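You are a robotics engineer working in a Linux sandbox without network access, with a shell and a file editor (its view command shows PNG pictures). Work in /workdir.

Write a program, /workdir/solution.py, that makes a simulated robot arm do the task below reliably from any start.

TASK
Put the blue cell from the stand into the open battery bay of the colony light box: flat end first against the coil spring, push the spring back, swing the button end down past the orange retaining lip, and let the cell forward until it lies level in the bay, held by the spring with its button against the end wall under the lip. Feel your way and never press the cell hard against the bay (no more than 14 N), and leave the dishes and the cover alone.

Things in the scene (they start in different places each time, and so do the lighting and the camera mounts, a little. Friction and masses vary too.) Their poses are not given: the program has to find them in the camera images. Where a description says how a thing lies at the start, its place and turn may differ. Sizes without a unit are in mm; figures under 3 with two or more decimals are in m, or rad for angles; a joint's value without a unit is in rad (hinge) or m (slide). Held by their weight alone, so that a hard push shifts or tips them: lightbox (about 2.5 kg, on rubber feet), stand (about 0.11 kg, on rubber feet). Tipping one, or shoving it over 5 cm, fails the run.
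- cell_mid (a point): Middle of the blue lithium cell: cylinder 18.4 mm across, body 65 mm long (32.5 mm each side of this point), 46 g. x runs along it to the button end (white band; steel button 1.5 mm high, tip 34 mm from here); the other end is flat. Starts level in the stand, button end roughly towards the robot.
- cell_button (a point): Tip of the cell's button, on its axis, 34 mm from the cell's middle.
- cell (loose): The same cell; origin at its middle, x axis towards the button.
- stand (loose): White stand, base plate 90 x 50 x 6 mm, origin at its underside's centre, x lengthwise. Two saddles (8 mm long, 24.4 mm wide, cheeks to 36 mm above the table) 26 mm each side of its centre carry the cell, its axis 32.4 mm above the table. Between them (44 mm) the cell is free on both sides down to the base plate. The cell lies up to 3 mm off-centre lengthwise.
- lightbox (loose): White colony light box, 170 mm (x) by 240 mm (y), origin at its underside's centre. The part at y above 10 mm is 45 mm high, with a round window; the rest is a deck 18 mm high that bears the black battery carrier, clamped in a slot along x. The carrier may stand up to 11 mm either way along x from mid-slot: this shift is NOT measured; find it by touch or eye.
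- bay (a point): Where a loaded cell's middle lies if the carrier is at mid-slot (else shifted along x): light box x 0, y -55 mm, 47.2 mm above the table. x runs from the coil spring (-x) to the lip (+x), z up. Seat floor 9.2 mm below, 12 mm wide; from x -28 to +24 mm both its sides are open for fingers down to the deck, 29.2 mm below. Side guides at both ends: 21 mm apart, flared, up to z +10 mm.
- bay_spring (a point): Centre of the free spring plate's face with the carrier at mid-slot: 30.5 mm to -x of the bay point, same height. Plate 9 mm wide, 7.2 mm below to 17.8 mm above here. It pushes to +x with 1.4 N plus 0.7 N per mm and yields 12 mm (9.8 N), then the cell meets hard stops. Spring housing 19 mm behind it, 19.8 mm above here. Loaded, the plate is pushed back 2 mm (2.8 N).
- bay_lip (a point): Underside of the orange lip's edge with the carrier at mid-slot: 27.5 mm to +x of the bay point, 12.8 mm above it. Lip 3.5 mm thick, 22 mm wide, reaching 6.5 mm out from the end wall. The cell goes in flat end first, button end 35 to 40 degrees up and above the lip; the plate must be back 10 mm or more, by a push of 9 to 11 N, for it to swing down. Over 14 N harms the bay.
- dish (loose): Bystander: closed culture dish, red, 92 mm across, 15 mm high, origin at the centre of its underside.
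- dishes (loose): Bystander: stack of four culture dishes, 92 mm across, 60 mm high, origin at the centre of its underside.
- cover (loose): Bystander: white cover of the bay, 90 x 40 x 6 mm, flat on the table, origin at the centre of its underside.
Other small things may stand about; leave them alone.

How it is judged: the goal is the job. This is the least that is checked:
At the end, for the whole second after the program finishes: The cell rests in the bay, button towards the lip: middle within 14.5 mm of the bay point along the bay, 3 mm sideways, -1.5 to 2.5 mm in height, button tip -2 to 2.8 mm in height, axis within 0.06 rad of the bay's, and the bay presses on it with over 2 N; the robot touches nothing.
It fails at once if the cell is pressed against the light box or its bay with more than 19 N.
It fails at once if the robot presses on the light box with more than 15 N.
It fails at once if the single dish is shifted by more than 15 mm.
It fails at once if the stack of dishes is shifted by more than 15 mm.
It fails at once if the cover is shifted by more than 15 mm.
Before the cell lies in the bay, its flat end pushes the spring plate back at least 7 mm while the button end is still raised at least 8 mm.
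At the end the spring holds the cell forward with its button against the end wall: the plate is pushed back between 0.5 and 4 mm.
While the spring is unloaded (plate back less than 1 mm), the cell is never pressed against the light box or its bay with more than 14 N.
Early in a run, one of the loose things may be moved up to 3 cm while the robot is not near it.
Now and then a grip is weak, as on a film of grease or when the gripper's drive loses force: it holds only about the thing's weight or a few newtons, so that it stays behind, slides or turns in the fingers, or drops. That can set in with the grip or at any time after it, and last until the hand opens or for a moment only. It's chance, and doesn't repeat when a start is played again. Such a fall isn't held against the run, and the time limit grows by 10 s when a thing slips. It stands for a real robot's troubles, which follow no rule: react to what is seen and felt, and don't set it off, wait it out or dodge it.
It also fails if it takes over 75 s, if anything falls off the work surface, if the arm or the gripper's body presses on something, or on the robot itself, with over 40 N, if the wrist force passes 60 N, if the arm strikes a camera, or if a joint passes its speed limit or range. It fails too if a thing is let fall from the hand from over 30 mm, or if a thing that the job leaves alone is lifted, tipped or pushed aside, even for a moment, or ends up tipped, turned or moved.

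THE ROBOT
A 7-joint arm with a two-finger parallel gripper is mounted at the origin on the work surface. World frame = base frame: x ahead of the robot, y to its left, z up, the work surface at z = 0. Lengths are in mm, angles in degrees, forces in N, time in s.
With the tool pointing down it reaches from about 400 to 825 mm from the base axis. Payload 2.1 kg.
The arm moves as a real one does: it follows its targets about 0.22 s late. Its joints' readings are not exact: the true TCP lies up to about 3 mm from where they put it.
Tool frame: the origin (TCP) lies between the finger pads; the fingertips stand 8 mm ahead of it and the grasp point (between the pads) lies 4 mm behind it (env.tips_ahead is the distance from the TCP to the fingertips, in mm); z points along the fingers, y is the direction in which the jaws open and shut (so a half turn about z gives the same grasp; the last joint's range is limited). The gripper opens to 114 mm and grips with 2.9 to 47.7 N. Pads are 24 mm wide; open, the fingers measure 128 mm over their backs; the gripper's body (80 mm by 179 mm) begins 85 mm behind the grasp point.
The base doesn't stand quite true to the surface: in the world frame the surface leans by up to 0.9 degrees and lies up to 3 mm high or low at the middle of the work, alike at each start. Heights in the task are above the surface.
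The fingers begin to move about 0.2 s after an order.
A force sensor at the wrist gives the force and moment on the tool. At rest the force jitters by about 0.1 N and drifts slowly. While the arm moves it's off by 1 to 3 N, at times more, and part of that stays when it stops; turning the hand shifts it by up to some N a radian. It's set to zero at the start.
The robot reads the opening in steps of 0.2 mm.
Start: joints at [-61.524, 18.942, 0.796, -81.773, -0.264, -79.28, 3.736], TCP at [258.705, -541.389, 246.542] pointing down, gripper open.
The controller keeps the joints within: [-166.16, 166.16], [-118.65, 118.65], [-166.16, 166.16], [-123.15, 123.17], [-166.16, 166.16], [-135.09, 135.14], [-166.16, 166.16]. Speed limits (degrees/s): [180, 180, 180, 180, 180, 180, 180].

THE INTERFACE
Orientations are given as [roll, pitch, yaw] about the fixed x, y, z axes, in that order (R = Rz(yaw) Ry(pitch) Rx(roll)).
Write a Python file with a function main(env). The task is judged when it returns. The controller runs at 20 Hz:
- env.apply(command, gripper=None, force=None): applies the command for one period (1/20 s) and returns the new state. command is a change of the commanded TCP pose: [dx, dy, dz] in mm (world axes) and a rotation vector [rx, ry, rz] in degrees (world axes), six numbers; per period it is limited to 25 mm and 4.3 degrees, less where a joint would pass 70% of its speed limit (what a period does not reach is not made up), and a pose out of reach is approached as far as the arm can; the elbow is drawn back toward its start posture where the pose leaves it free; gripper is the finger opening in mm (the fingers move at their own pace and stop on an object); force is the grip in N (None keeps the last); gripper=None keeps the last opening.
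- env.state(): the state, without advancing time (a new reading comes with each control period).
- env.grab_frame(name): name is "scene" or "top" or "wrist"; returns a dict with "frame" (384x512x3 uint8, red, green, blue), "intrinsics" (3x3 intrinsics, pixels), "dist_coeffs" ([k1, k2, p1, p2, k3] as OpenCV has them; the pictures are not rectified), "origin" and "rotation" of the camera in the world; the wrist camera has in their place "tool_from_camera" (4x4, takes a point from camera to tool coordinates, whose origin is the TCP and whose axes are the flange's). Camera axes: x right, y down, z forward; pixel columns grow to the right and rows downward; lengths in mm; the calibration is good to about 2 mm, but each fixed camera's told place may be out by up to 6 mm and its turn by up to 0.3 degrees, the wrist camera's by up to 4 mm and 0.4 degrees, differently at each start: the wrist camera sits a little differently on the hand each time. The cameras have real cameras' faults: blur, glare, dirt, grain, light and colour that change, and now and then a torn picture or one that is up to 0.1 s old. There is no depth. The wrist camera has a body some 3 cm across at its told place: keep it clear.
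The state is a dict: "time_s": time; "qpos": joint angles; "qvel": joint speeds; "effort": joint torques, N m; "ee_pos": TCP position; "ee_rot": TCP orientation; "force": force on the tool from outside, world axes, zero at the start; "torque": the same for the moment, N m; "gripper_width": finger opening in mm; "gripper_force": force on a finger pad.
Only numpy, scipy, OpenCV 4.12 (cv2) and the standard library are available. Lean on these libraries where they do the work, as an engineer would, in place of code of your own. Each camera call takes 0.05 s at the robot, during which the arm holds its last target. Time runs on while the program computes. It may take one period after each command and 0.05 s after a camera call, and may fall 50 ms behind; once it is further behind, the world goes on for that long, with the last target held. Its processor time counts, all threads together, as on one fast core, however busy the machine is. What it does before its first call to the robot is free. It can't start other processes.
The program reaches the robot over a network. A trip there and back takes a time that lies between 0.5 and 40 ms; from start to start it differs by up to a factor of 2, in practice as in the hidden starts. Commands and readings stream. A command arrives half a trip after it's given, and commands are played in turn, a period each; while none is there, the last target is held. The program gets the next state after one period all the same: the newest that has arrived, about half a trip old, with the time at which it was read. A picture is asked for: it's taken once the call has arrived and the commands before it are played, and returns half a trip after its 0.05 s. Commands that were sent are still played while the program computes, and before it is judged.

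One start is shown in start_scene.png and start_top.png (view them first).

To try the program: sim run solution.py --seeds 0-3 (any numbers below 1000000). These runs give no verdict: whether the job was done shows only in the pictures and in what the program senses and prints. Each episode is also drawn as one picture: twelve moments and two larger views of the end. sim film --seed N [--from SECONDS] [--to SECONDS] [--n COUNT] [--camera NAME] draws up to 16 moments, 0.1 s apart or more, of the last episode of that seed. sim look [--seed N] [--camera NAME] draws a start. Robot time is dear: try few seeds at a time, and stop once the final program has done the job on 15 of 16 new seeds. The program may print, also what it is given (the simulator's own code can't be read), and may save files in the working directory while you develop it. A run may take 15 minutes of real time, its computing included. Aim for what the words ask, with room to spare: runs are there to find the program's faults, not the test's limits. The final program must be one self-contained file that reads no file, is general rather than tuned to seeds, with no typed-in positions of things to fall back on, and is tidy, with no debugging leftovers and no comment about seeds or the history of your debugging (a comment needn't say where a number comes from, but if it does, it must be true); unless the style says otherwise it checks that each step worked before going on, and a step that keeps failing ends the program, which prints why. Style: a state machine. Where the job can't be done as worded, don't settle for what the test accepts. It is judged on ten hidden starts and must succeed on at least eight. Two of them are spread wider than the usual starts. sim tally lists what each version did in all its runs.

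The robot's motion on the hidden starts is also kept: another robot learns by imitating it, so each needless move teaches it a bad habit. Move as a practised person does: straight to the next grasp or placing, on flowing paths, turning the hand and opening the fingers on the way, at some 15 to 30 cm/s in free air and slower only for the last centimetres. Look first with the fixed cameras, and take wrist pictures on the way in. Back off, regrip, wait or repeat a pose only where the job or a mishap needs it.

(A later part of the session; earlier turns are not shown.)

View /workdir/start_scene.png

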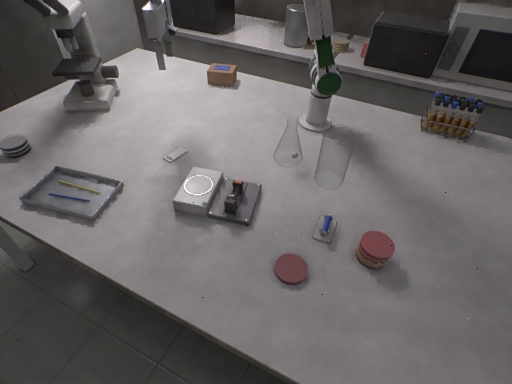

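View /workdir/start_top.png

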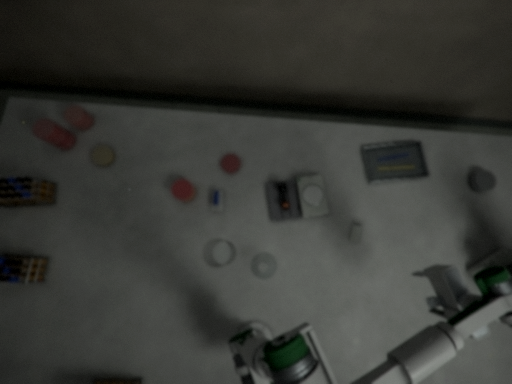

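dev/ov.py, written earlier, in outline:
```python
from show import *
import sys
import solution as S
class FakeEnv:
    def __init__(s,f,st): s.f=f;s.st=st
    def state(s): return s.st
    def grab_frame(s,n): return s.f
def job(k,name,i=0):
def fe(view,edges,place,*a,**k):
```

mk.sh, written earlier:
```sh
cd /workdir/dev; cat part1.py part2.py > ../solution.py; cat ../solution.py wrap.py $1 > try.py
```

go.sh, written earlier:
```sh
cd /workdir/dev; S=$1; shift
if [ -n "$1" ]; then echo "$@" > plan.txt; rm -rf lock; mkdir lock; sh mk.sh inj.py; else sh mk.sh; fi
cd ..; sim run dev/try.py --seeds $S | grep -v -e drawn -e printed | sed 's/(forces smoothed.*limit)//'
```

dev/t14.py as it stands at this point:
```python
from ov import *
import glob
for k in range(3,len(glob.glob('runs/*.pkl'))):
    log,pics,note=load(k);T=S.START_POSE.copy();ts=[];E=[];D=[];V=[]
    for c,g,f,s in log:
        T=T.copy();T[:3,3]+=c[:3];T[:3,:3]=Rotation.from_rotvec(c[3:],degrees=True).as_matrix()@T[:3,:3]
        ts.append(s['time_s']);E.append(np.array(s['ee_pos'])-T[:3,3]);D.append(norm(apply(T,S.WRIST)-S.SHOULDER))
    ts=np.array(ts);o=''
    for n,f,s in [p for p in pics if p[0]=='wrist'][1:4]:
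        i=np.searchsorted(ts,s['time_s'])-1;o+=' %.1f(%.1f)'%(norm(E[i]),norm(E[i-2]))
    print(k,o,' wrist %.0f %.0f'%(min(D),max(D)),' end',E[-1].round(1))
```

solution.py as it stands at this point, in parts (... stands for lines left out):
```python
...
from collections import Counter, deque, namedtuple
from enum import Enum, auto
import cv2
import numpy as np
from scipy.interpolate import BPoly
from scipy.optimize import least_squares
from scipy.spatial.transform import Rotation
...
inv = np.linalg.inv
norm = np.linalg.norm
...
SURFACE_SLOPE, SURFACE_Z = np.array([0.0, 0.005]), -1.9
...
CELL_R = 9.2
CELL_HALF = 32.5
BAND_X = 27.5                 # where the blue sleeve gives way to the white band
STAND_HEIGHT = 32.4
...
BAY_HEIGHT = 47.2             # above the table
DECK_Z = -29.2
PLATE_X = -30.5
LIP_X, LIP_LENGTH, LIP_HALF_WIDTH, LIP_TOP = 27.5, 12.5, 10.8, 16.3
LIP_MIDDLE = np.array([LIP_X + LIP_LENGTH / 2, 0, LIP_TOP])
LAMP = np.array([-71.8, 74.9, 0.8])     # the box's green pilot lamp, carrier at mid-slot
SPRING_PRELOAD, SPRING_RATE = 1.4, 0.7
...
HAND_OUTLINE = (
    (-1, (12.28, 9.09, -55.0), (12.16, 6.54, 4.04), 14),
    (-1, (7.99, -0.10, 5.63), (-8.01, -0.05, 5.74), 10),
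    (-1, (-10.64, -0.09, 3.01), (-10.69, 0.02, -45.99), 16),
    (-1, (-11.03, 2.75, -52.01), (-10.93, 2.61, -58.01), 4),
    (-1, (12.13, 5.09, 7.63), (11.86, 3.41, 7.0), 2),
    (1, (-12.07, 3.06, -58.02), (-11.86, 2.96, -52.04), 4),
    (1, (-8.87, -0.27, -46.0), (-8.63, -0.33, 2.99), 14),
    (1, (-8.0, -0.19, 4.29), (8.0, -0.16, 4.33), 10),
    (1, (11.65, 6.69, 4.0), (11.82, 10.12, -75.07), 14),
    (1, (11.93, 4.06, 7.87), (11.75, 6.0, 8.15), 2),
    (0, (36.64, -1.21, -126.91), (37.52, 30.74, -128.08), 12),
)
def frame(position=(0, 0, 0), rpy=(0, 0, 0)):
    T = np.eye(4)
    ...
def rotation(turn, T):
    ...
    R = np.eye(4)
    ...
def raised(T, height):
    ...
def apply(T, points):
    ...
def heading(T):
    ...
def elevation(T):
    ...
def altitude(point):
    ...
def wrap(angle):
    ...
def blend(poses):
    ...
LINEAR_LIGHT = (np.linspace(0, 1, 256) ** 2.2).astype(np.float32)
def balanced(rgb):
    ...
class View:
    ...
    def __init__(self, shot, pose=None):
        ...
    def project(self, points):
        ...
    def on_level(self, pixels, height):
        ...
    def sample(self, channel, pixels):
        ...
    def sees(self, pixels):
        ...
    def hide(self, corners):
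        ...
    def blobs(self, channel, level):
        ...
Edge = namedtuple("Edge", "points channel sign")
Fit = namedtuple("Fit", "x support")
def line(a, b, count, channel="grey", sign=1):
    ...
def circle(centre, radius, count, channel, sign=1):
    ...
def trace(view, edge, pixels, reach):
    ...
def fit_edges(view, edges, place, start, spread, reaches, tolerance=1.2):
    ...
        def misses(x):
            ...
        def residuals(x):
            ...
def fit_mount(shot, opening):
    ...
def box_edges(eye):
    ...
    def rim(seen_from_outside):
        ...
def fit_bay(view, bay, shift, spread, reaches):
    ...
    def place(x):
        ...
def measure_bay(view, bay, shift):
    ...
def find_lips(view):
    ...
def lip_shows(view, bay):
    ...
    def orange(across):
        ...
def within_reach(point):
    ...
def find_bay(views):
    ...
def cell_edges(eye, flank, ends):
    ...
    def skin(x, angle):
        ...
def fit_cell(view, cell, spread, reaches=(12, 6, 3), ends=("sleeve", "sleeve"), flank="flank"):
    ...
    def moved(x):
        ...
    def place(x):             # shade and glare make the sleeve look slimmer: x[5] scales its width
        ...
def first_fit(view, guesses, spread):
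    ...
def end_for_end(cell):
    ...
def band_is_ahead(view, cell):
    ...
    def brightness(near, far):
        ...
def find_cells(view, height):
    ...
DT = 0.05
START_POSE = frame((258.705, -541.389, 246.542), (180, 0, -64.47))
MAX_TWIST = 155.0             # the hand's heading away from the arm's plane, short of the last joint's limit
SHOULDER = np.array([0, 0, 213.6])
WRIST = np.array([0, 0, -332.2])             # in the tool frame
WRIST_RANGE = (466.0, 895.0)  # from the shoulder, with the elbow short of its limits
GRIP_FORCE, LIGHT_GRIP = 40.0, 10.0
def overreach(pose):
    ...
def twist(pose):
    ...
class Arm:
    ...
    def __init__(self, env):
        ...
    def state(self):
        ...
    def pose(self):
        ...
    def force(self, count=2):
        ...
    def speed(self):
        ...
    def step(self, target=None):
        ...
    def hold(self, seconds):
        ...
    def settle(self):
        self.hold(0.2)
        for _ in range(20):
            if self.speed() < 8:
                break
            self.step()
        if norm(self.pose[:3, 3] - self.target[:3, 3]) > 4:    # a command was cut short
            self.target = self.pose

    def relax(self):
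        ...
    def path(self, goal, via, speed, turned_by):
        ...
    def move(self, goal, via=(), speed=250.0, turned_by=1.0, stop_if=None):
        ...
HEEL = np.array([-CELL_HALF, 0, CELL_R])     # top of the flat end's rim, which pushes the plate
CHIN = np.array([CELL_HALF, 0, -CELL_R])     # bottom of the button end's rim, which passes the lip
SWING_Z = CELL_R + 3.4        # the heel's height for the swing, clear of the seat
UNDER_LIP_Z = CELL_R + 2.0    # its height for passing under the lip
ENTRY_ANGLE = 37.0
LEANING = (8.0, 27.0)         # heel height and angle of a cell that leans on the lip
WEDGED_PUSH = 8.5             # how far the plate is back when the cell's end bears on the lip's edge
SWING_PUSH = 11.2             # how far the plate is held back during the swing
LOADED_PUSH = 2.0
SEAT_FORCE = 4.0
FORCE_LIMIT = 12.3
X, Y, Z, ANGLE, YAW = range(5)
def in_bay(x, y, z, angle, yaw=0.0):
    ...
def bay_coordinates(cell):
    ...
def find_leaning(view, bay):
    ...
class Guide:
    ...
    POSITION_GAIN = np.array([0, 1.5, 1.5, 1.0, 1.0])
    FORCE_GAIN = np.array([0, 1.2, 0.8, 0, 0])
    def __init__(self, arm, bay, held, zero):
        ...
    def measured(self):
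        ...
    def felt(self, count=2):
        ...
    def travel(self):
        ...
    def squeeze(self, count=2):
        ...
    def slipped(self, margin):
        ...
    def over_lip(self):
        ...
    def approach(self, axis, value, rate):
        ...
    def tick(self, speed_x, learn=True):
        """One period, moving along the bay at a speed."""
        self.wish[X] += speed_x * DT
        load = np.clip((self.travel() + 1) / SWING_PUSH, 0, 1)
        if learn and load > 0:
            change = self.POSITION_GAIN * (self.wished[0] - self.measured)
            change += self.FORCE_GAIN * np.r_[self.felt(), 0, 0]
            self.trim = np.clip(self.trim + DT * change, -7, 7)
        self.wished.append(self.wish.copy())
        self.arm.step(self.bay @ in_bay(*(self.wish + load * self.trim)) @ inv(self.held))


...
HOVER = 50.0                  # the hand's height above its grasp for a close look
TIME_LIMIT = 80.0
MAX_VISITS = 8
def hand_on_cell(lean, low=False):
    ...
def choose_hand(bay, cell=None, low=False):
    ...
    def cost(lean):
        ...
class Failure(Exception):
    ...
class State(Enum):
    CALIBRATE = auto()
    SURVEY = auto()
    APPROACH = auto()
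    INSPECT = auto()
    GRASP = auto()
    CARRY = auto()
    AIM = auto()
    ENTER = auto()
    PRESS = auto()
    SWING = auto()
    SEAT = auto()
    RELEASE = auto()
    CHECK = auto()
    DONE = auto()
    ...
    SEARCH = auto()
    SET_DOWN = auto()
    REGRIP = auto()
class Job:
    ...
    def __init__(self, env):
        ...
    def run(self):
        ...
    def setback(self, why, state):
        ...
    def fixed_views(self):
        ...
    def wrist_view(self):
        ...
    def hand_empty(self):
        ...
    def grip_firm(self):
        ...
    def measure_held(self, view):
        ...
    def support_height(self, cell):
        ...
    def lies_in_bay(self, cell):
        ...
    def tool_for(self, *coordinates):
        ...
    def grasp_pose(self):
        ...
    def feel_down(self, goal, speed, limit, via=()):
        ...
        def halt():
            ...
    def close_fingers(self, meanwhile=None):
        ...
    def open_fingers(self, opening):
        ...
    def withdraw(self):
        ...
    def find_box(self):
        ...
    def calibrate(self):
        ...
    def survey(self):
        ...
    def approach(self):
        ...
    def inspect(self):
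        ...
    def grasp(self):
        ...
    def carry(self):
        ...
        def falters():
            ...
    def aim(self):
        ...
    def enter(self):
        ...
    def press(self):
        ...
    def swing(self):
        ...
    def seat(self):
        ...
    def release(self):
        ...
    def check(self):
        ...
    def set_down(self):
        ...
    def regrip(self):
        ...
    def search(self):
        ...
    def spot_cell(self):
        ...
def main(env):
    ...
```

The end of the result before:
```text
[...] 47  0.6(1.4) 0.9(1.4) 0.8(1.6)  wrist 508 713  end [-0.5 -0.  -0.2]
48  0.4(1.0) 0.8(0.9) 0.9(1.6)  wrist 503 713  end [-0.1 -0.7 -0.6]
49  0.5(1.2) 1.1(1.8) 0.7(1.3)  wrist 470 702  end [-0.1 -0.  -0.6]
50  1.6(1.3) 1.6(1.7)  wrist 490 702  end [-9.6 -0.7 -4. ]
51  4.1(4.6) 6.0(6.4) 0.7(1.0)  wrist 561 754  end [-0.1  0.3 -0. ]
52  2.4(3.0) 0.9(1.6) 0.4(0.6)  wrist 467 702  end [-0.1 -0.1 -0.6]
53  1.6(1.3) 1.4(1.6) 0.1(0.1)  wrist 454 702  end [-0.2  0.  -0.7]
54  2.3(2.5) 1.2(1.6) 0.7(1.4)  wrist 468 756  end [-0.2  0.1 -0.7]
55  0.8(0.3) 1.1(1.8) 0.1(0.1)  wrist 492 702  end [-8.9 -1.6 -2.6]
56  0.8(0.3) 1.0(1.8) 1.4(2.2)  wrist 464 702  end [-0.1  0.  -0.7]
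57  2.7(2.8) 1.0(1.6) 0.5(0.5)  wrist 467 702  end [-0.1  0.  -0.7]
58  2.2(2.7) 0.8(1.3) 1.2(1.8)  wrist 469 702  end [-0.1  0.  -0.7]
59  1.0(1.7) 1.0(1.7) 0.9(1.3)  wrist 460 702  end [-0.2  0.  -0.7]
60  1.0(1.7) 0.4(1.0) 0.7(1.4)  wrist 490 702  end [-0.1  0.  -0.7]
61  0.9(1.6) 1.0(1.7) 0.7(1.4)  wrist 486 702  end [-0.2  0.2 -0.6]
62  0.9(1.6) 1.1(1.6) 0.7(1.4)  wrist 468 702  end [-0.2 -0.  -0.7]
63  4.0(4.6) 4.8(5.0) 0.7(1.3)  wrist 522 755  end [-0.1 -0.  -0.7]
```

```bash
cd /workdir/dev && sed -i 's/self.target\[:3, 3\]) > 4:    # a command was cut short/self.target[:3, 3]) > 12:   # more than friction explains: a command was cut short/' part2.py && grep -n "cut short" part2.py && sh go.sh 42,44,45,46; python3 -m pyflakes ../solution.py; awk 'length>120' ../solution.py; wc ../solution.py
```

```text
66:        if norm(self.pose[:3, 3] - self.target[:3, 3]) > 12:   # more than friction explains: a command was cut short
seed 42: ran (18.71 s, 0.18 s of it while the program computed)
  peaks : {'wrist_N': 11.28, 'joint_speed': 0.36}
       4.5 inspect [583.2  286.28  32.04] 158.8 F0[ 0.49 -0.08 -0.14]
       6.0 grasp held[ 2.57  0.   -4.19] y-1.10
       8.4 aim held[ 2.98 -0.   -3.74] 0.1 bay[605.65 -59.43  44.45][  -0.03    0.45 -171.93] s-8.1 F1[-0.58  0.21 -0.58]
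      11.4 press [-42.27   0.09  12.26  37.51  -0.01] F[ 8.21 -1.02  0.03] plate -32.6 trim[-0.42  0.36 -0.41 -0.03] max8.6
      13.8 swing [-43.81  -0.14  12.12   0.86  -0.06] F[ 9.9  -1.58  3.81] plate -32.6 trim[-4.13  4.94 -1.3   0.18] max11.2
      15.8 seat [-33.6   -0.36  10.26  -0.46   0.  ] F[2.51 0.61 4.09] plate -32.6 trim[-4.13  4.94 -1.3   0.18] max11.1
      17.4 check F3[-0.05  0.28 -0.22] [ 3.15  2.02 -0.03  0.02  0.3   0.91] [1. 1. 1.]
    The cell is loaded.
    /workdir/dev/runs/r064_385.pkl
seed 44: ran (18.51 s, 0.18 s of it while the program computed)
  peaks : {'wrist_N': 11.09, 'joint_speed': 0.41}
       4.1 inspect [591.16 115.61  31.71] -169.4 F0[-0.83 -0.38 -0.26]
       5.6 grasp held[ 2.74  0.   -3.98] y-0.16
       7.8 aim held[ 2.11  0.   -4.07] 0.0 bay[ 537.79 -146.52   44.36][  -0.05    0.48 -160.75] s-6.2 F1[-0.32 -0.35 -0.47]
      11.2 press [-42.47   0.13  12.41  37.46  -0.32] F[ 8.16 -2.07 -0.78] plate -32.8 trim[-3.   -0.08 -0.58  0.15] max8.6
      13.6 swing [-43.24  -0.01  12.32   0.7    0.07] F[10.91 -1.16  3.91] plate -32.8 trim[-7.    3.48 -1.34  0.25] max11.8
      15.6 seat [-35.04   0.14  10.37  -0.57  -0.06] F[4.76 0.85 6.52] plate -32.8 trim[-7.    3.48 -1.34  0.25] max11.6
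      17.1 check F3[-0.84 -0.26 -0.  ] [ 3.7  -0.25  0.01  0.01  0.19  0.98] [0.88 1.   1.  ]
    The cell is loaded.
    /workdir/dev/runs/r065_387.pkl
seed 45: ran (19.63 s, 0.23 s of it while the program computed)
  peaks : {'wrist_N': 10.75, 'joint_speed': 0.31}
       5.2 inspect [568.78 278.57  31.57] 174.4 F0[-0.39  0.16 -0.17]
       6.7 grasp held[ 2.18  0.   -3.91] y-0.50
       9.2 aim held[ 2.74 -0.   -4.08] -0.0 bay[552.17 -58.75  44.52][   0.18    0.57 -166.98] s1.2 F1[-0.48  0.57 -0.62]
      12.4 press [-43.08   0.28  12.25  37.52  -0.12] F[ 8.38 -2.55  0.28] plate -33.1 trim[-1.51  0.2  -0.47  0.01] max8.9
      14.8 swing [-43.88   0.03  12.56   0.64  -0.  ] F[ 9.81 -1.86  3.56] plate -33.1 trim[-5.4   4.19 -1.38  0.33] max11.1
      16.7 seat [-34.14  -0.09  10.08  -0.43  -0.02] F[3.76 0.23 5.37] plate -33.1 trim[-5.4   4.19 -1.38  0.33] max10.9
      18.3 check F3[-0.45  0.17 -0.02] [ 2.94 -0.46  0.01  0.1   0.21  0.95] [0.54 1.   1.  ]
    The cell is loaded.
    /workdir/dev/runs/r066_674.pkl
seed 46: ran (19.34 s, 0.12 s of it while the program computed)
  peaks : {'wrist_N': 11.44, 'joint_speed': 0.34}
       5.0 inspect [504.92 249.79  31.25] -179.3 F0[ 0.06 -0.34 -0.01]
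       6.5 grasp held[ 2.91  0.   -4.11] y-0.48
       9.0 aim held[ 2.97 -0.   -4.1 ] -0.0 bay[593.1  -85.04  43.79][  -0.22    0.51 -174.66] s10.9 F1[-0.18 -0.57 -0.38]
      12.1 press [-43.44   0.35  12.28  37.52  -0.06] F[ 8.19 -1.42  0.55] plate -33.7 trim[-1.15  0.34 -0.43  0.01] max8.5
      14.5 swing [-44.59   0.14  12.51   0.69  -0.09] F[10.02 -1.73  3.83] plate -33.7 trim[-5.07  4.75 -1.41  0.28] max11.5
      16.4 seat [-34.7   -0.31  10.71  -0.53   0.05] F[2.93 0.24 5.36] plate -33.7 trim[-5.07  4.75 -1.41  0.28] max11.0
      18.0 check F3[-0.13 -0.36  0.  ] [ 2.68 -0.87  0.02  0.06  0.05  0.97] [1. 1. 1.]
    The cell is loaded.
    /workdir/dev/runs/r067_242.pkl
4 run
 1192  6711 53324 ../solution.py
```

```bash
cd /workdir/dev && sed -i 's/self.trim + DT \* change, -7, 7)/self.trim + DT * change, -9, 9)/' part2.py && sh mk.sh && cat > t15.py <<'E'
from ov import *
import glob
ims=[];seen=set()
for fn in sorted(glob.glob('runs/*.pkl')):
    key=fn.split('_')[-1]
    if key in seen: continue
    seen.add(key);log,pics,note=pickle.load(open(fn,'rb'))
    f=[p[1] for p in pics if p[0]=='top'][0];v=S.View(f)
    g=np.stack(np.meshgrid(np.linspace(550,-550,300),np.linspace(850,50,218)),-1)
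    P=np.dstack([g[...,1],g[...,0],0*g[...,0]]);uv=v.project(P).astype(np.float32)
    im=cv2.remap(f['frame'],uv,None,cv2.INTER_LINEAR);im=(255*np.clip(im/np.percentile(im,97),0,1)).astype(np.uint8)
    cv2.putText(im,fn[6:9],(2,12),0,.45,(255,255,0),1);ims.append(im)
print(len(ims))
while len(ims)%6: ims.append(ims[0]*0)
cv2.imwrite('p.png',np.vstack([np.hstack(ims[i:i+6]) for i in range(0,len(ims),6)])[...,::-1])
E
python3 t15.py
```

View /workdir/dev/p.png

```text
44
```

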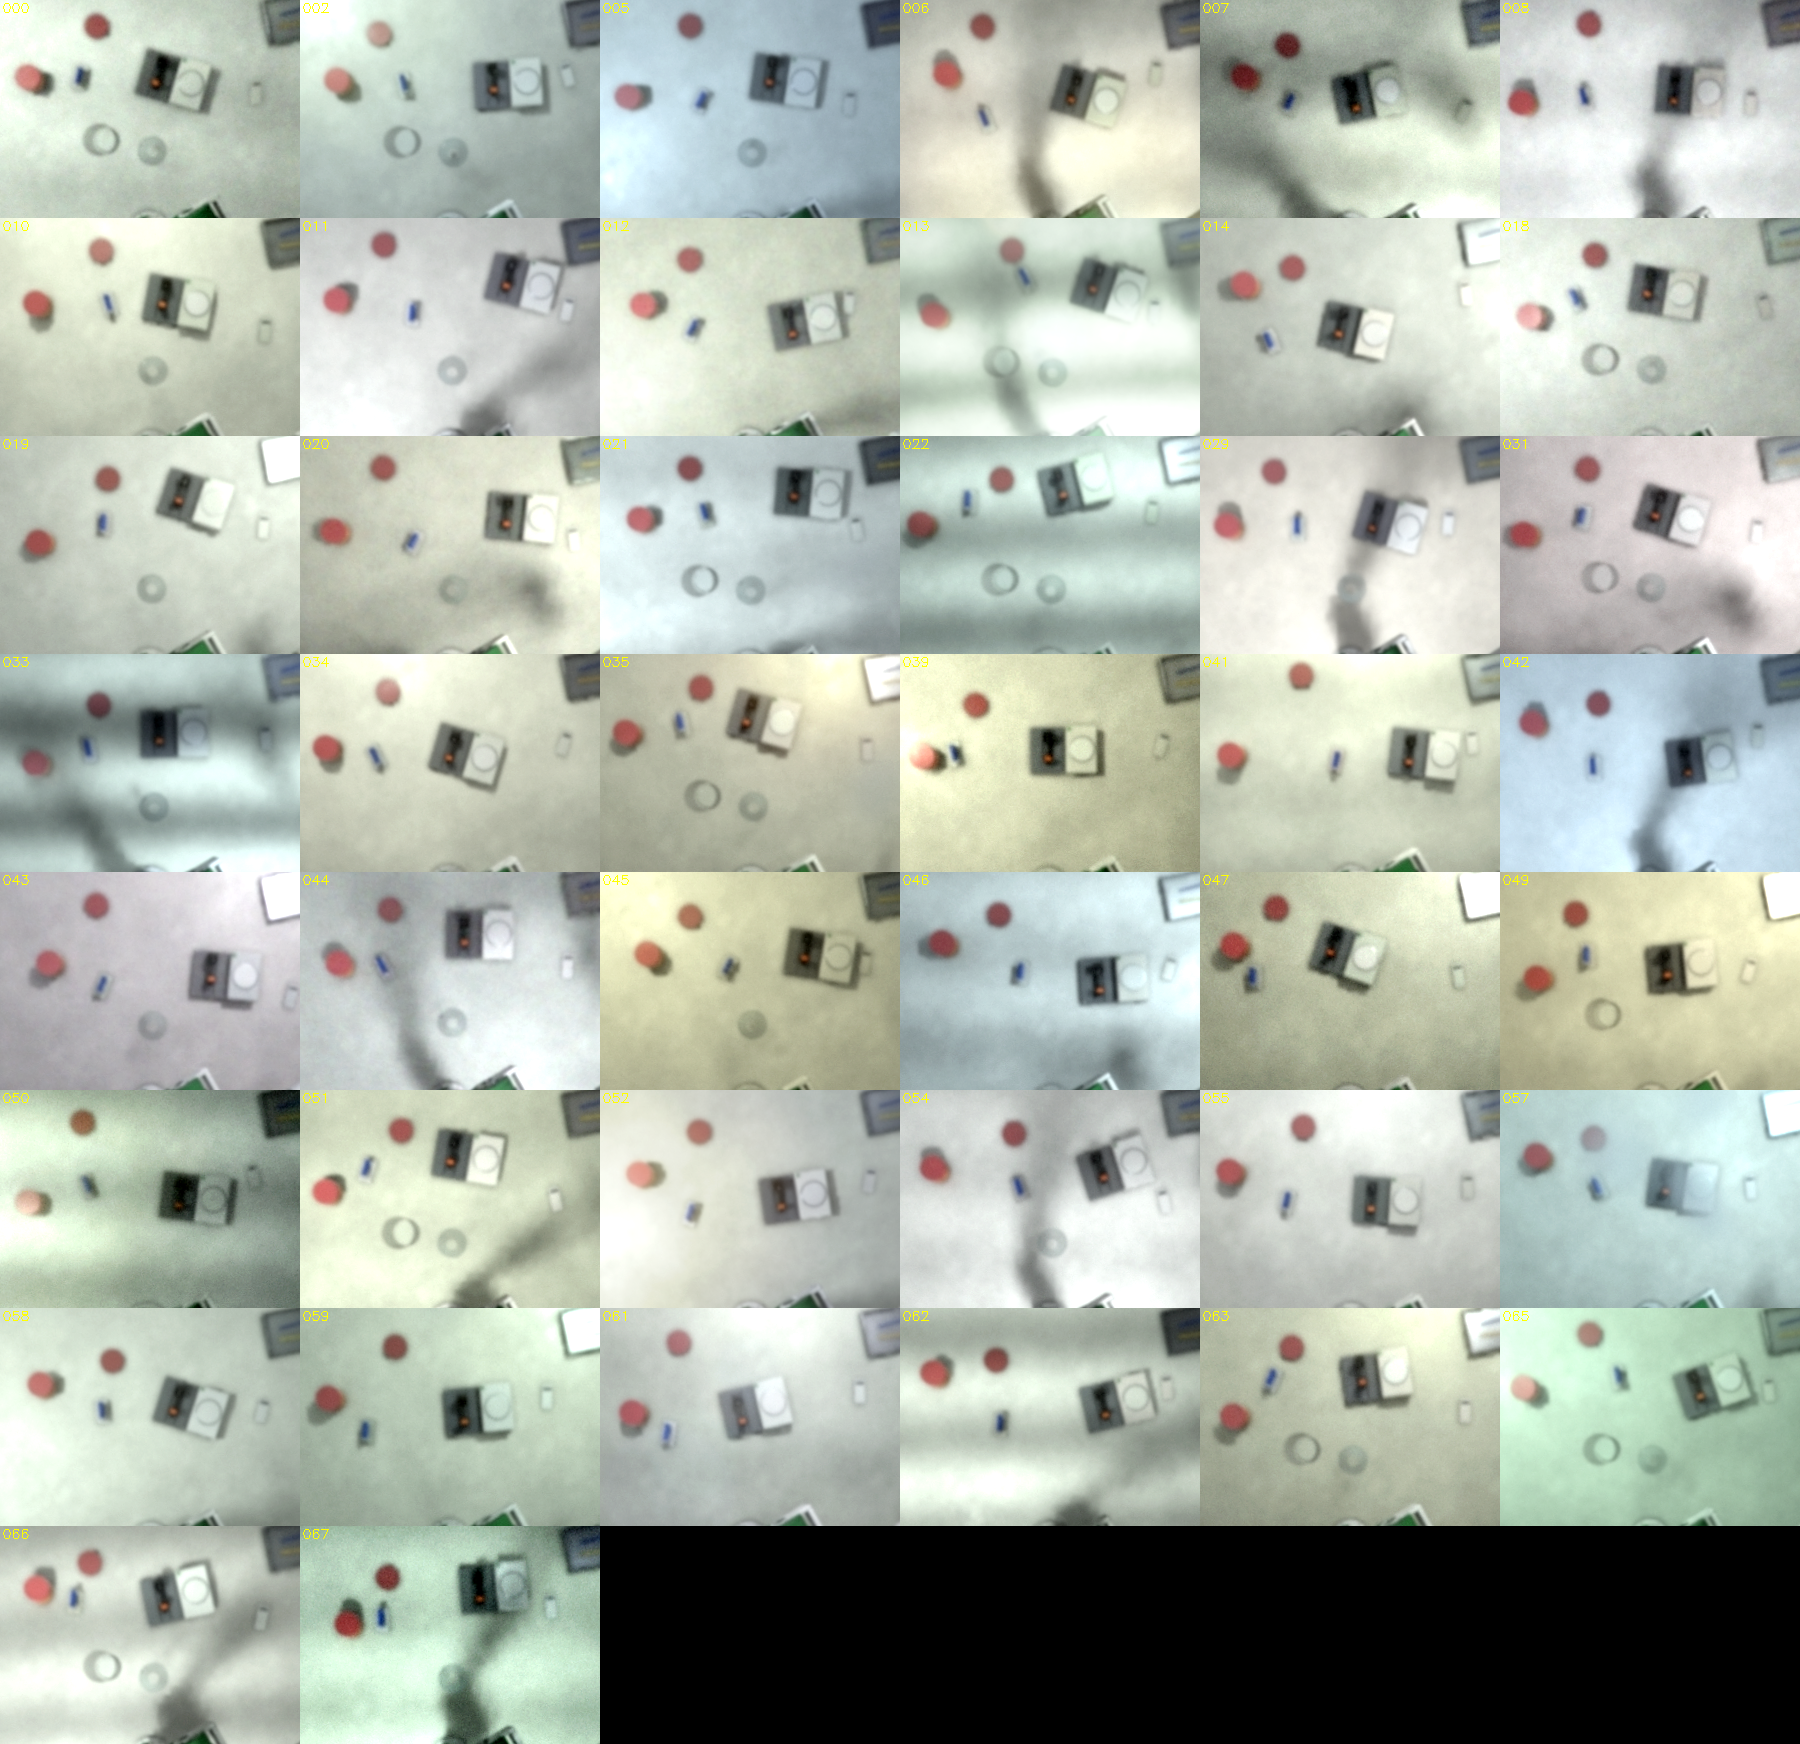

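```bash
cd /workdir/dev && cat > t16.py <<'E'
from ov import *
B=np.array([(x,y,z) for x in(-40,0,40) for y in np.linspace(-90,90,7) for z in(-89,-130,-170)]+[(0,y,8) for y in (-40,0,40)]+[(0,0,-250)])
for name,c,ks in(('beaker',(330,170),(21,22,31,35,49,51,63,64,65,66)),('flask',(295,-15),(20,29,33,43,44,45,54,63,65,66,67))):
  o=[]
  for k in ks:
    log,_,_=load(k);P=np.vstack([apply(frame(s['ee_pos'],s['ee_rot']),B) for *_,s in log]);P=P[P[:,2]<230]
    o.append(round(norm(P[:,:2]-c,axis=1).min()-50))
  print(name,o)
E
python3 t16.py; sed -n '/^class Job/,$p' ../solution.py; python3 - <<'E'
import re
s=open('/workdir/solution.py').read()
for n in set(re.findall(r'^(?:def |class |    def )?([A-Za-z_]\w*)',s,re.M))|set(re.findall(r'\b[A-Z_]{3,}\b',s)):
    if len(re.findall(r'\b'+n+r'\b',s))==1: print('once:',n)
E
```

```text
beaker [93, 143, 65, 131, 91, 82, 100, 100, 113, 98]
flask [31, 108, 120, 40, 137, 57, 96, 159, 100, 105, 124]
class Job:
    """The state machine; each state is the method of its name and returns the next state."""

    def __init__(self, env):
        self.env = env
        self.arm = Arm(env)
        self.mount = None         # wrist camera in the tool frame
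        self.cell = None          # where the cell lies while it is not held
        self.stand = None         # where it lay in the stand
        self.in_stand = True
        self.pitch_unsure = False     # the cell was taken from an uneven rest, or has turned in the fingers
        self.hand = None          # the tool in the cell's frame, as planned
        self.held = None          # the cell in the tool frame, as measured
        self.bay = self.shift = None
        self.zero = None          # the force reading with nothing touched
        self.guide = None
        self.push, self.swing_z = SWING_PUSH, SWING_Z
        self.sidestep = 0.0       # change of viewpoint after unclear pictures
        self.trouble = "nothing"

    def run(self):
        state, visits = State.CALIBRATE, Counter()
        while state is not State.DONE:
            visits[state] += 1
            if visits[state] > MAX_VISITS:
                raise Failure(f"{state.name} keeps failing: {self.trouble}")
            if self.arm.state["time_s"] > TIME_LIMIT:
                raise Failure(f"out of time at {state.name}; last trouble: {self.trouble}")
            state = getattr(self, state.name.lower())()

    def setback(self, why, state):
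        self.trouble = why
        print(f"{self.arm.state['time_s']:.1f} s: {why}; next {state.name}")
        return state

    # Senses

    def fixed_views(self):
        return [View(self.env.grab_frame(name)) for name in ("scene", "top")]

    def wrist_view(self):
        shot = self.env.grab_frame("wrist")
        self.arm.recent.append(self.env.state())
        tool = self.arm.pose
        view = View(shot, tool @ self.mount)
        half = self.arm.state["gripper_width"] / 2
        for side in (-1, 1):
            for width, section in ((10, ((0, 5), (3, 5), (0, -52), (3, -52))),             # pad
                                   (12, ((3, 8), (6.5, 8), (3, -90), (11, -90)))):         # finger
                view.hide(apply(tool, [(x, side * (half + y), z) for x in (-width, width) for y, z in section]))
        view.hidden[315:] = 1     # the gripper's body
        return view

    def hand_empty(self):
        return self.arm.state["gripper_width"] < 1.4 * CELL_R

    def grip_firm(self):
        state = self.arm.state
        return 1.65 * CELL_R < state["gripper_width"] < 2.15 * CELL_R and state["gripper_force"] > 0.7 * GRIP_FORCE

    def measure_held(self, view):
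        """The cell's pose in the tool frame, or None; the fingers keep it in their middle plane."""
        tool = self.arm.pose
        expected = tool @ self.held
        cell = fit_cell(view, expected, [4, 0.5, 2, 3, 0.3], (6, 3, 2))
        if cell is not None:
            # Depth and pitch are seen less well than the slide, so small changes count for little.
            change = inv(expected) @ cell
            sink, pitch = change[2, 3], -elevation(change)
            sink *= np.interp(abs(sink), (1.5, 3), (0.25, 0.9))
            pitch *= np.interp(abs(pitch), (3.5, 6.5), (0.1, 0.8))
            return self.held @ frame((change[0, 3], 0, sink), (0, pitch, 0))
        slid = [expected @ frame((slide, 0, 0), (0, pitch, 0)) for pitch in (0, -25, 25) for slide in (0, -10, 10)]
        cell = first_fit(view, slid, [8, 0.5, 4, 6, 0.5])
        if cell is None:          # the band may lie in deep shade or behind the gripper
            cell = fit_cell(view, expected, [8, 0.5, 0.1, 0.1, 0.3], (40, 12, 3, 2), ("sleeve", None))
        return None if cell is None else inv(tool) @ cell

    def support_height(self, cell):
        """Height of the axis of a cell that lies at this place."""
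        if norm(cell[:2, 3] - self.stand[:2, 3]) < 14 and abs(cell[:3, 0] @ self.stand[:3, 0]) > 0.98:
            return STAND_HEIGHT
        x, y, _ = apply(inv(self.bay), cell[:3, 3])
        if abs(x + self.shift) > 85 or not -65 < y < 175:
            return CELL_R
        if y > 65:
            return 45 + CELL_R
        return BAY_HEIGHT + (8 if abs(y) < 10 else DECK_Z + CELL_R)

    def lies_in_bay(self, cell):
        local = inv(self.bay) @ cell
        return abs(local[0, 3]) < 14 and abs(local[1, 3]) < 5 and abs(local[1, 0]) < 0.12

    # Motions

    def tool_for(self, *coordinates):
        return self.bay @ in_bay(*coordinates) @ inv(self.held)

    def grasp_pose(self):
        """The hand's pose on the cell, turned no further than the last joint allows."""
        pose = self.cell @ self.hand
        excess = twist(pose) - np.clip(twist(pose), -MAX_TWIST, MAX_TWIST)
        return frame(pose[:3, 3]) @ rotation((0, 0, -excess), pose)

    def feel_down(self, goal, speed, limit, via=()):
        """Move to a goal, but stop at a touch of some newtons or if the fingers are shut on nothing."""
        def halt():
            return self.hand_empty() or norm(self.arm.force() - self.zero) > limit

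        arrived = not halt() and self.arm.move(goal, via, speed, turned_by=0.65, stop_if=halt)
        if not arrived:
            self.arm.relax()
        return arrived

    def close_fingers(self, meanwhile=None):
        self.arm.opening, self.arm.grip = 8, GRIP_FORCE
        self.arm.step()
        if meanwhile:
            meanwhile()
        for _ in range(16):
            self.arm.step()
            if self.grip_firm():
                break
        held = inv(self.arm.pose) @ self.cell
        self.held = frame((held[0, 3], 0, held[2, 3])) @ rotation((0, 0, 0), inv(self.hand))
        return self.grip_firm()

    def open_fingers(self, opening):
        self.arm.opening = opening
        for _ in range(14):
            self.arm.step()
            if self.arm.state["gripper_width"] > min(opening - 2, 27):
                break

    def withdraw(self):
        self.arm.opening = 40
        self.arm.move(raised(self.arm.target, HOVER), speed=150)
        self.arm.settle()

    def find_box(self):
        """Update the bay's rough pose, since the box may have been moved."""
        found = find_bay(self.fixed_views())
        if found:
            self.bay, self.shift = found

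    # States

    def calibrate(self):
        self.mount = fit_mount(self.env.grab_frame("wrist"), self.arm.state["gripper_width"])
        if self.mount is None:
            return self.setback("the wrist camera does not see the fingers clearly", State.CALIBRATE)
        return State.SURVEY

    def survey(self):
        views = self.fixed_views()
        scene, top = (find_cells(view, STAND_HEIGHT) for view in views)
        both = [blend([a, b]) for a in scene for b in top if norm(a[:3, 3] - b[:3, 3]) < 35]
        cells, box = both + scene + top, find_bay(views)
        if not cells or not box:
            return self.setback("the fixed cameras do not show both cell and light box", State.SURVEY)
        self.cell = self.stand = cells[0]
        self.bay, self.shift = box
        self.hand = choose_hand(self.bay, self.cell)
        return State.APPROACH

    def approach(self):
        """Go above the cell, on a long way in a bow that keeps clear of things near the base."""
        hover = raised(self.grasp_pose(), HOVER) @ frame((self.sidestep / 2, -self.sidestep / 2, 0))
        a, b = self.arm.target[:3, 3], hover[:3, 3]
        way = norm(b[:2] - a[:2])
        middle = (a + b) / 2
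        if way > 400:
            middle[:2] *= max(1, 620 / norm(middle[:2]))
        middle[2] = max(a[2], b[2]) + min(way / 10, 20)
        self.arm.opening = 64
        self.arm.move(hover, [middle, b + (0, 0, min(way / 3, 90))], speed=290)
        self.arm.settle()
        return State.INSPECT

    def inspect(self):
        """Measure the cell with the wrist camera."""
        view = self.wrist_view()
        self.zero = self.arm.force(4)
        rough = self.cell
        near = [c for c in find_cells(view, altitude(rough[:3, 3])) if norm(c[:3, 3] - rough[:3, 3]) < 60]
        guess = near[0] if near else rough
        guess = guess if guess[:3, 0] @ rough[:3, 0] > 0 else end_for_end(guess)
        cell = fit_cell(view, guess, [4, 4, 0.4, 0.3, 4])
        if cell is None and not self.in_stand:     # it may lie aslant on something
            cell = first_fit(view, [guess @ frame(rpy=(0, pitch, 0)) for pitch in (0, -18, 18)], [5, 5, 8, 6, 6])
        if cell is None:
            if norm(guess[:2, 3] - rough[:2, 3]) > 10:
                self.cell = guess
                return self.setback("the cell is not where it was", State.APPROACH)
            again = self.trouble == "the cell's outline is unclear"
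            self.sidestep += 10 * again
            return self.setback("the cell's outline is unclear", State.SEARCH if again else State.INSPECT)
        if self.in_stand:
            self.stand = cell
        elif not band_is_ahead(view, cell):
            cell = end_for_end(cell)
        self.cell = cell
        self.hand = choose_hand(self.bay, cell, low=not self.in_stand)
        if abs(twist(self.grasp_pose()) - twist(self.arm.target)) > 30:
            return State.APPROACH
        return State.GRASP

    def grasp(self):
        goal = self.grasp_pose()
        height = self.arm.target[2, 3] - goal[2, 3]
        self.arm.opening, speed, limit = (34, 90, 5) if self.in_stand else (25, 16, 3)
        via = [raised(goal, share * height)[:3, 3] for share in (0.65, 0.5)]
        if not self.feel_down(goal, speed, limit, via) and self.arm.pose[2, 3] > goal[2, 3] + 4:
            if self.trouble == "the fingers met something on the way to the cell":
                self.withdraw()
                raise Failure("there is no room for the fingers beside the cell")
            return self.setback("the fingers met something on the way to the cell", State.SEARCH)
        self.arm.hold(0.1)
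        if self.close_fingers(self.find_box):
            return State.CARRY
        if not self.hand_empty() and self.trouble != "the grip is weak":
            self.open_fingers(30)
            return self.setback("the grip is weak", State.GRASP)
        return self.setback("no firm grip on the cell", State.SEARCH)

    def carry(self):
        """Bring the cell, already tilted, just above and beside the bay, with lip and lamp in view."""
        hover = self.tool_for(PLATE_X + 2 - 0.5 * max(self.shift, 0), -35 - self.sidestep, 55, ENTRY_ANGLE)
        a, b = self.arm.target[:3, 3], hover[:3, 3]
        top = max(b[2] + 25, a[2] + 50)
        via = [(*a[:2], top - 20), (*a[:2], top + 10), (*(0.75 * b + 0.25 * a)[:2], top + 20)]
        start, at_pick = self.arm.target, norm(self.grasp_pose()[:3, 3] - a) < 5

        def falters():
            barely_lifted = at_pick and self.arm.pose[2, 3] < a[2] + 10
            return self.hand_empty() or (barely_lifted and not self.grip_firm())

        if not self.arm.move(hover, via, stop_if=falters):
            self.arm.settle()
            self.feel_down(raised(start, 1.5), 20, 3)
            if self.hand_empty():
                return self.setback("the cell slipped from the fingers", State.SEARCH)
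            self.open_fingers(30)
            return self.setback("the grip gave way at the lift", State.INSPECT)
        self.arm.settle()
        return State.AIM

    def aim(self):
        """Measure the cell in the fingers and the bay in one wrist picture."""
        view = self.wrist_view()
        self.zero = self.arm.force(4)
        if self.hand_empty():
            return self.setback("the cell slipped from the fingers", State.SEARCH)
        held = self.measure_held(view)
        if held is not None:
            self.pitch_unsure = not self.in_stand or abs(elevation(self.hand @ held)) > 0.5
            self.held = held
        elif "unclear" not in self.trouble:       # after a second look, go by the grasp and by feel
            return self.setback("the cell in the fingers is unclear", State.AIM)
        view.hide(apply(self.arm.pose @ self.held, [(x, y, z) for x in (-33, 34) for y in (-9, 9) for z in (-7, 7)]))
        found = measure_bay(view, self.bay, self.shift)
        if found is None:
            if self.trouble != "the bay is unclear":
                return self.setback("the bay is unclear", State.AIM)
            self.find_box()
            self.sidestep += 10
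            return self.setback("the bay is unclear", State.CARRY)
        self.bay, self.shift = found
        return State.ENTER

    def enter(self):
        """Lower the flat end in front of the spring plate."""
        off = bay_coordinates(self.hand @ self.held) - bay_coordinates(np.eye(4))
        usable = -7 < off[X] < 3.5 and self.held[2, 3] < 3.5 and abs(off[ANGLE]) < 8 and self.grip_firm()
        goal = self.tool_for(PLATE_X + 3, 0, SWING_Z, ENTRY_ANGLE if usable else LEANING[1] + 2)
        via = [goal[:3, 3] + self.bay[:3, :3] @ d for d in ((2, 0, 40), (2, 0, 25))]
        if not self.feel_down(goal, 70, 4, via):
            if self.hand_empty():
                return self.setback("the cell slipped from the fingers", State.SEARCH)
            return self.setback("the cell met something on its way into the bay", State.CARRY)
        self.guide = Guide(self.arm, self.bay, self.held, self.zero)
        for _ in range(3):
            self.guide.tick(-6)
        if not (usable and self.grip_firm()):
            return self.setback("the grip will not do for pushing the spring", State.SET_DOWN)
        return State.PRESS

    def press(self):
        """Push the spring back, feeling where its plate is."""
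        guide, touches = self.guide, []
        wedged = max(guide.travel(), 0)       # a wedged cell starts with the lip bearing the spring
        for _ in range(round(6 / DT)):
            if 2.2 < guide.felt(1)[X] < 9.3:
                touches.append(guide.measured[X] + guide.squeeze(1))
                guide.plate = np.clip(touches[0], PLATE_X - 5, PLATE_X + 5)
            if guide.slipped(wedged + (3.5 if touches else 6)):
                return self.setback("the cell slides in the fingers", State.SET_DOWN)
            if norm(guide.felt()) > FORCE_LIMIT:
                return self.setback("the cell jams short of the spring's full travel", State.SET_DOWN)
            raising = guide.over_lip() and guide.wish[ANGLE] < ENTRY_ANGLE - 0.5
            if guide.squeeze() > self.push - 1.6 and not raising:
                guide.plate = np.median(touches[-3:]) if touches else guide.plate
                return State.SWING
            if raising:
                guide.approach(ANGLE, ENTRY_ANGLE, 15)
            guide.approach(Y, 0, 3)
            guide.approach(Z, self.swing_z, 6)
            guide.approach(YAW, 0, 3)
            guide.tick(-np.clip(3.5 * (self.push - 0.5 - guide.squeeze()), -15, 16))
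        return self.setback("the spring does not go back", State.SET_DOWN)

    def swing(self):
        """Turn the cell about its heel until it is level, keeping the spring back."""
        guide = self.guide
        start = guide.wish[ANGLE]
        for share in np.linspace(0, 1, round((1.0 + start / 26) / DT)):
            guide.wish[ANGLE] = start * np.cos(np.pi / 2 * share) ** 2
            guide.tick(-3 * (self.push - 0.6 * guide.squeeze() - 0.4 * guide.travel()))
            if guide.slipped(3.5):
                return self.setback("the cell slides in the fingers", State.SET_DOWN)
            force = guide.felt()
            if guide.wish[ANGLE] < 7 and force[Z] < 3:
                guide.approach(Z, self.swing_z - SWING_Z + UNDER_LIP_Z, 2.5)
            if norm(force) > FORCE_LIMIT or force[Z] > 6.5:
                if guide.measured[ANGLE] < 7:         # past the lip and down on the seat
                    guide.wish[ANGLE] = guide.measured[ANGLE]
                    for _ in range(4):
                        guide.tick(8, learn=False)
                    break
                guide.wish[ANGLE] = guide.measured[ANGLE] + 1.5
                if force[X] > 10:         # the heel's rim drags on the seat
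                    self.swing_z = min(self.swing_z + 1.5, SWING_Z + 4)
                    guide.wish[Z] = self.swing_z
                else:                     # the button end has come down on the lip
                    self.push = min(self.push + 0.5, 12.2)
                for _ in range(6):
                    guide.tick(4, learn=False)
                return self.setback("the cell caught on its way down", State.PRESS)
        return State.SEAT

    def seat(self):
        """Let the cell forward under the lip and feel it down on to the seat."""
        guide = self.guide
        for _ in range(round(4 / DT)):
            force, ahead = guide.felt(), guide.travel() - LOADED_PUSH
            firm = np.clip(force[X] + 1, SEAT_FORCE, SEAT_FORCE + 1.5)      # more than friction can account for
            if ahead < 1.0 and force[Z] > firm:
                return State.RELEASE
            if ahead < 2.5 and self.pitch_unsure:      # a light grip lets the cell turn level on the seat
                self.arm.grip = LIGHT_GRIP
            held_back = guide.travel() - max(guide.squeeze(), 0)      # by the lip's edge, if at all
            guide.approach(ANGLE, -3 if held_back > 3 else min(guide.wish[ANGLE], 0), 7)
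            wanted = np.interp(ahead, (2.5, 7), (firm + 1, 2.5)) + np.clip(held_back - 2, 0, 1.5)
            guide.wish[Z] -= DT * np.clip(1.0 * (wanted - force[Z]), -4, 4)
            if self.hand_empty() or norm(force) > FORCE_LIMIT:
                break
            if held_back > 6.5 or guide.measured[Z] < CELL_R - 3.5:
                return self.setback("the cell slides in the fingers", State.SET_DOWN)
            guide.tick(min(np.clip(4 * ahead, 0, 15), max(8 * (4 - held_back), -4)), learn=False)
        return self.setback("the cell does not slide home", State.SET_DOWN)

    def release(self):
        self.open_fingers(30)
        self.withdraw()
        return State.CHECK

    def check(self):
        """See from above whether the cell is home, leans on the lip, or is wedged before it."""
        view = self.wrist_view()
        self.zero = self.arm.force(4)
        rest = None
        if lip_shows(view, self.bay):
            found = measure_bay(view, self.bay, self.shift)
            self.bay, self.shift = found or (self.bay, self.shift)
            guess = self.bay @ in_bay(PLATE_X - 5, 0, CELL_R, 0)
            cell = fit_cell(view, guess, [4, 1.5, 0.5, 0.5, 1.5], ends=("blue", None))
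            if cell is not None:
                x, y, _, _, yaw = bay_coordinates(inv(self.bay) @ cell)
                if x > PLATE_X - LOADED_PUSH - (2.0 if found else 3.5) and abs(y) < 3 and abs(yaw) < 4:
                    return State.DONE
                rest = in_bay(x, y, UNDER_LIP_Z, 4, yaw)
        else:
            rest = find_leaning(view, self.bay)
        if rest is None:
            again = self.trouble == "the cell is not seen in the bay"
            return self.setback("the cell is not seen in the bay", State.SEARCH if again else State.CHECK)
        self.cell = self.bay @ rest
        return self.setback("the cell is not home yet", State.REGRIP)

    def set_down(self):
        """Let the cell rest in the bay, so that the grip can be renewed."""
        guide = self.guide
        now = guide.measured
        self.arm.relax()
        if self.hand_empty():
            return self.setback("the cell slipped from the fingers", State.SEARCH)
        if now[ANGLE] < 4:
            rest = in_bay(guide.plate - LOADED_PUSH, 0, UNDER_LIP_Z, 0)
            self.open_fingers(27)
        elif not guide.over_lip():
            rest = in_bay(guide.plate - WEDGED_PUSH, *now[1:])
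            self.open_fingers(27)
        else:
            now[X] = max(now[X], guide.plate - max(guide.squeeze(), 0))
            self.held = inv(self.arm.pose) @ self.bay @ in_bay(*now)
            if not self.arm.move(self.tool_for(guide.plate + 0.5, 0, *LEANING), speed=15,
                                 stop_if=lambda: guide.felt()[Z] > 4):
                self.arm.relax()
            self.arm.hold(0.15)
            self.open_fingers(27)
            self.arm.settle()
            rest = find_leaning(self.wrist_view(), self.bay)
            if rest is None:
                return self.setback("the cell is unclear between the fingers", State.RELEASE)
        self.cell = self.bay @ rest
        return State.REGRIP

    def regrip(self):
        """Take a fresh grip on the cell where it lies in the bay."""
        self.hand, self.pitch_unsure = choose_hand(self.bay), True
        goal = self.cell @ self.hand
        height = self.arm.target[2, 3] - goal[2, 3]
        self.arm.opening = 27
        self.feel_down(goal, 30, 5, [raised(goal, height / 2)[:3, 3]])
        self.arm.settle()
        if not self.close_fingers():
            return self.setback("no firm grip on the cell", State.RELEASE)
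        self.guide = Guide(self.arm, self.bay, self.held, self.zero)
        if elevation(inv(self.bay) @ self.cell) > 1:
            return State.PRESS
        self.guide.plate = self.guide.measured[X] + LOADED_PUSH
        return State.SEAT

    def search(self):
        """Find the cell again, wherever it has come to rest."""
        self.open_fingers(30)
        if altitude(self.arm.target[:3, 3]) < 80:
            self.withdraw()
        self.arm.opening = 64
        self.arm.settle()
        last = None
        for _ in range(12):
            cell = self.spot_cell()
            if cell is None and last is None:
                break
            if cell is not None and last is not None and norm(cell[:3, 3] - last[:3, 3]) < 2.5:
                if self.lies_in_bay(cell):
                    self.arm.opening = 40
                    self.arm.move(raised(self.bay @ choose_hand(self.bay), HOVER), speed=150)
                    self.arm.settle()
                    return State.CHECK
                self.in_stand = self.support_height(cell) == STAND_HEIGHT
                self.cell = cell if cell[:3, 0] @ self.stand[:3, 0] > 0 else end_for_end(cell)
                self.hand = choose_hand(self.bay, self.cell, low=not self.in_stand)
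                return State.APPROACH
            last = cell
            self.arm.hold(0.2)
        if last is None and self.arm.target[2, 3] < 250:
            self.arm.move(raised(self.arm.target, 80))
        return self.setback("the cell is not seen at rest", State.SEARCH)

    def spot_cell(self):
        for look in (lambda: [self.wrist_view()], self.fixed_views):
            for view in look():
                for cell in find_cells(view, BAY_HEIGHT + 4):
                    if self.lies_in_bay(cell):
                        return cell
                for height in (CELL_R, 30.0, 55.0):
                    for cell in find_cells(view, height):
                        if abs(self.support_height(cell) - height) < 12:
                            again = find_cells(view, self.support_height(cell)) or [cell]
                            return min(again, key=lambda c: norm(c[:3, 3] - cell[:3, 3]))
        return None


def main(env):
    try:
        Job(env).run()
        print("The cell is loaded.")
    except Failure as failure:
        print(f"Stopped: {failure}")
once: carry
once: regrip
once: BORDER_REPLICATE
once: LUT
once: press
once: enter
once: main
once: set_down
once: check
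once: release
once: calibrate
once: inspect
once: INTER_CUBIC
once: survey
once: aim
```

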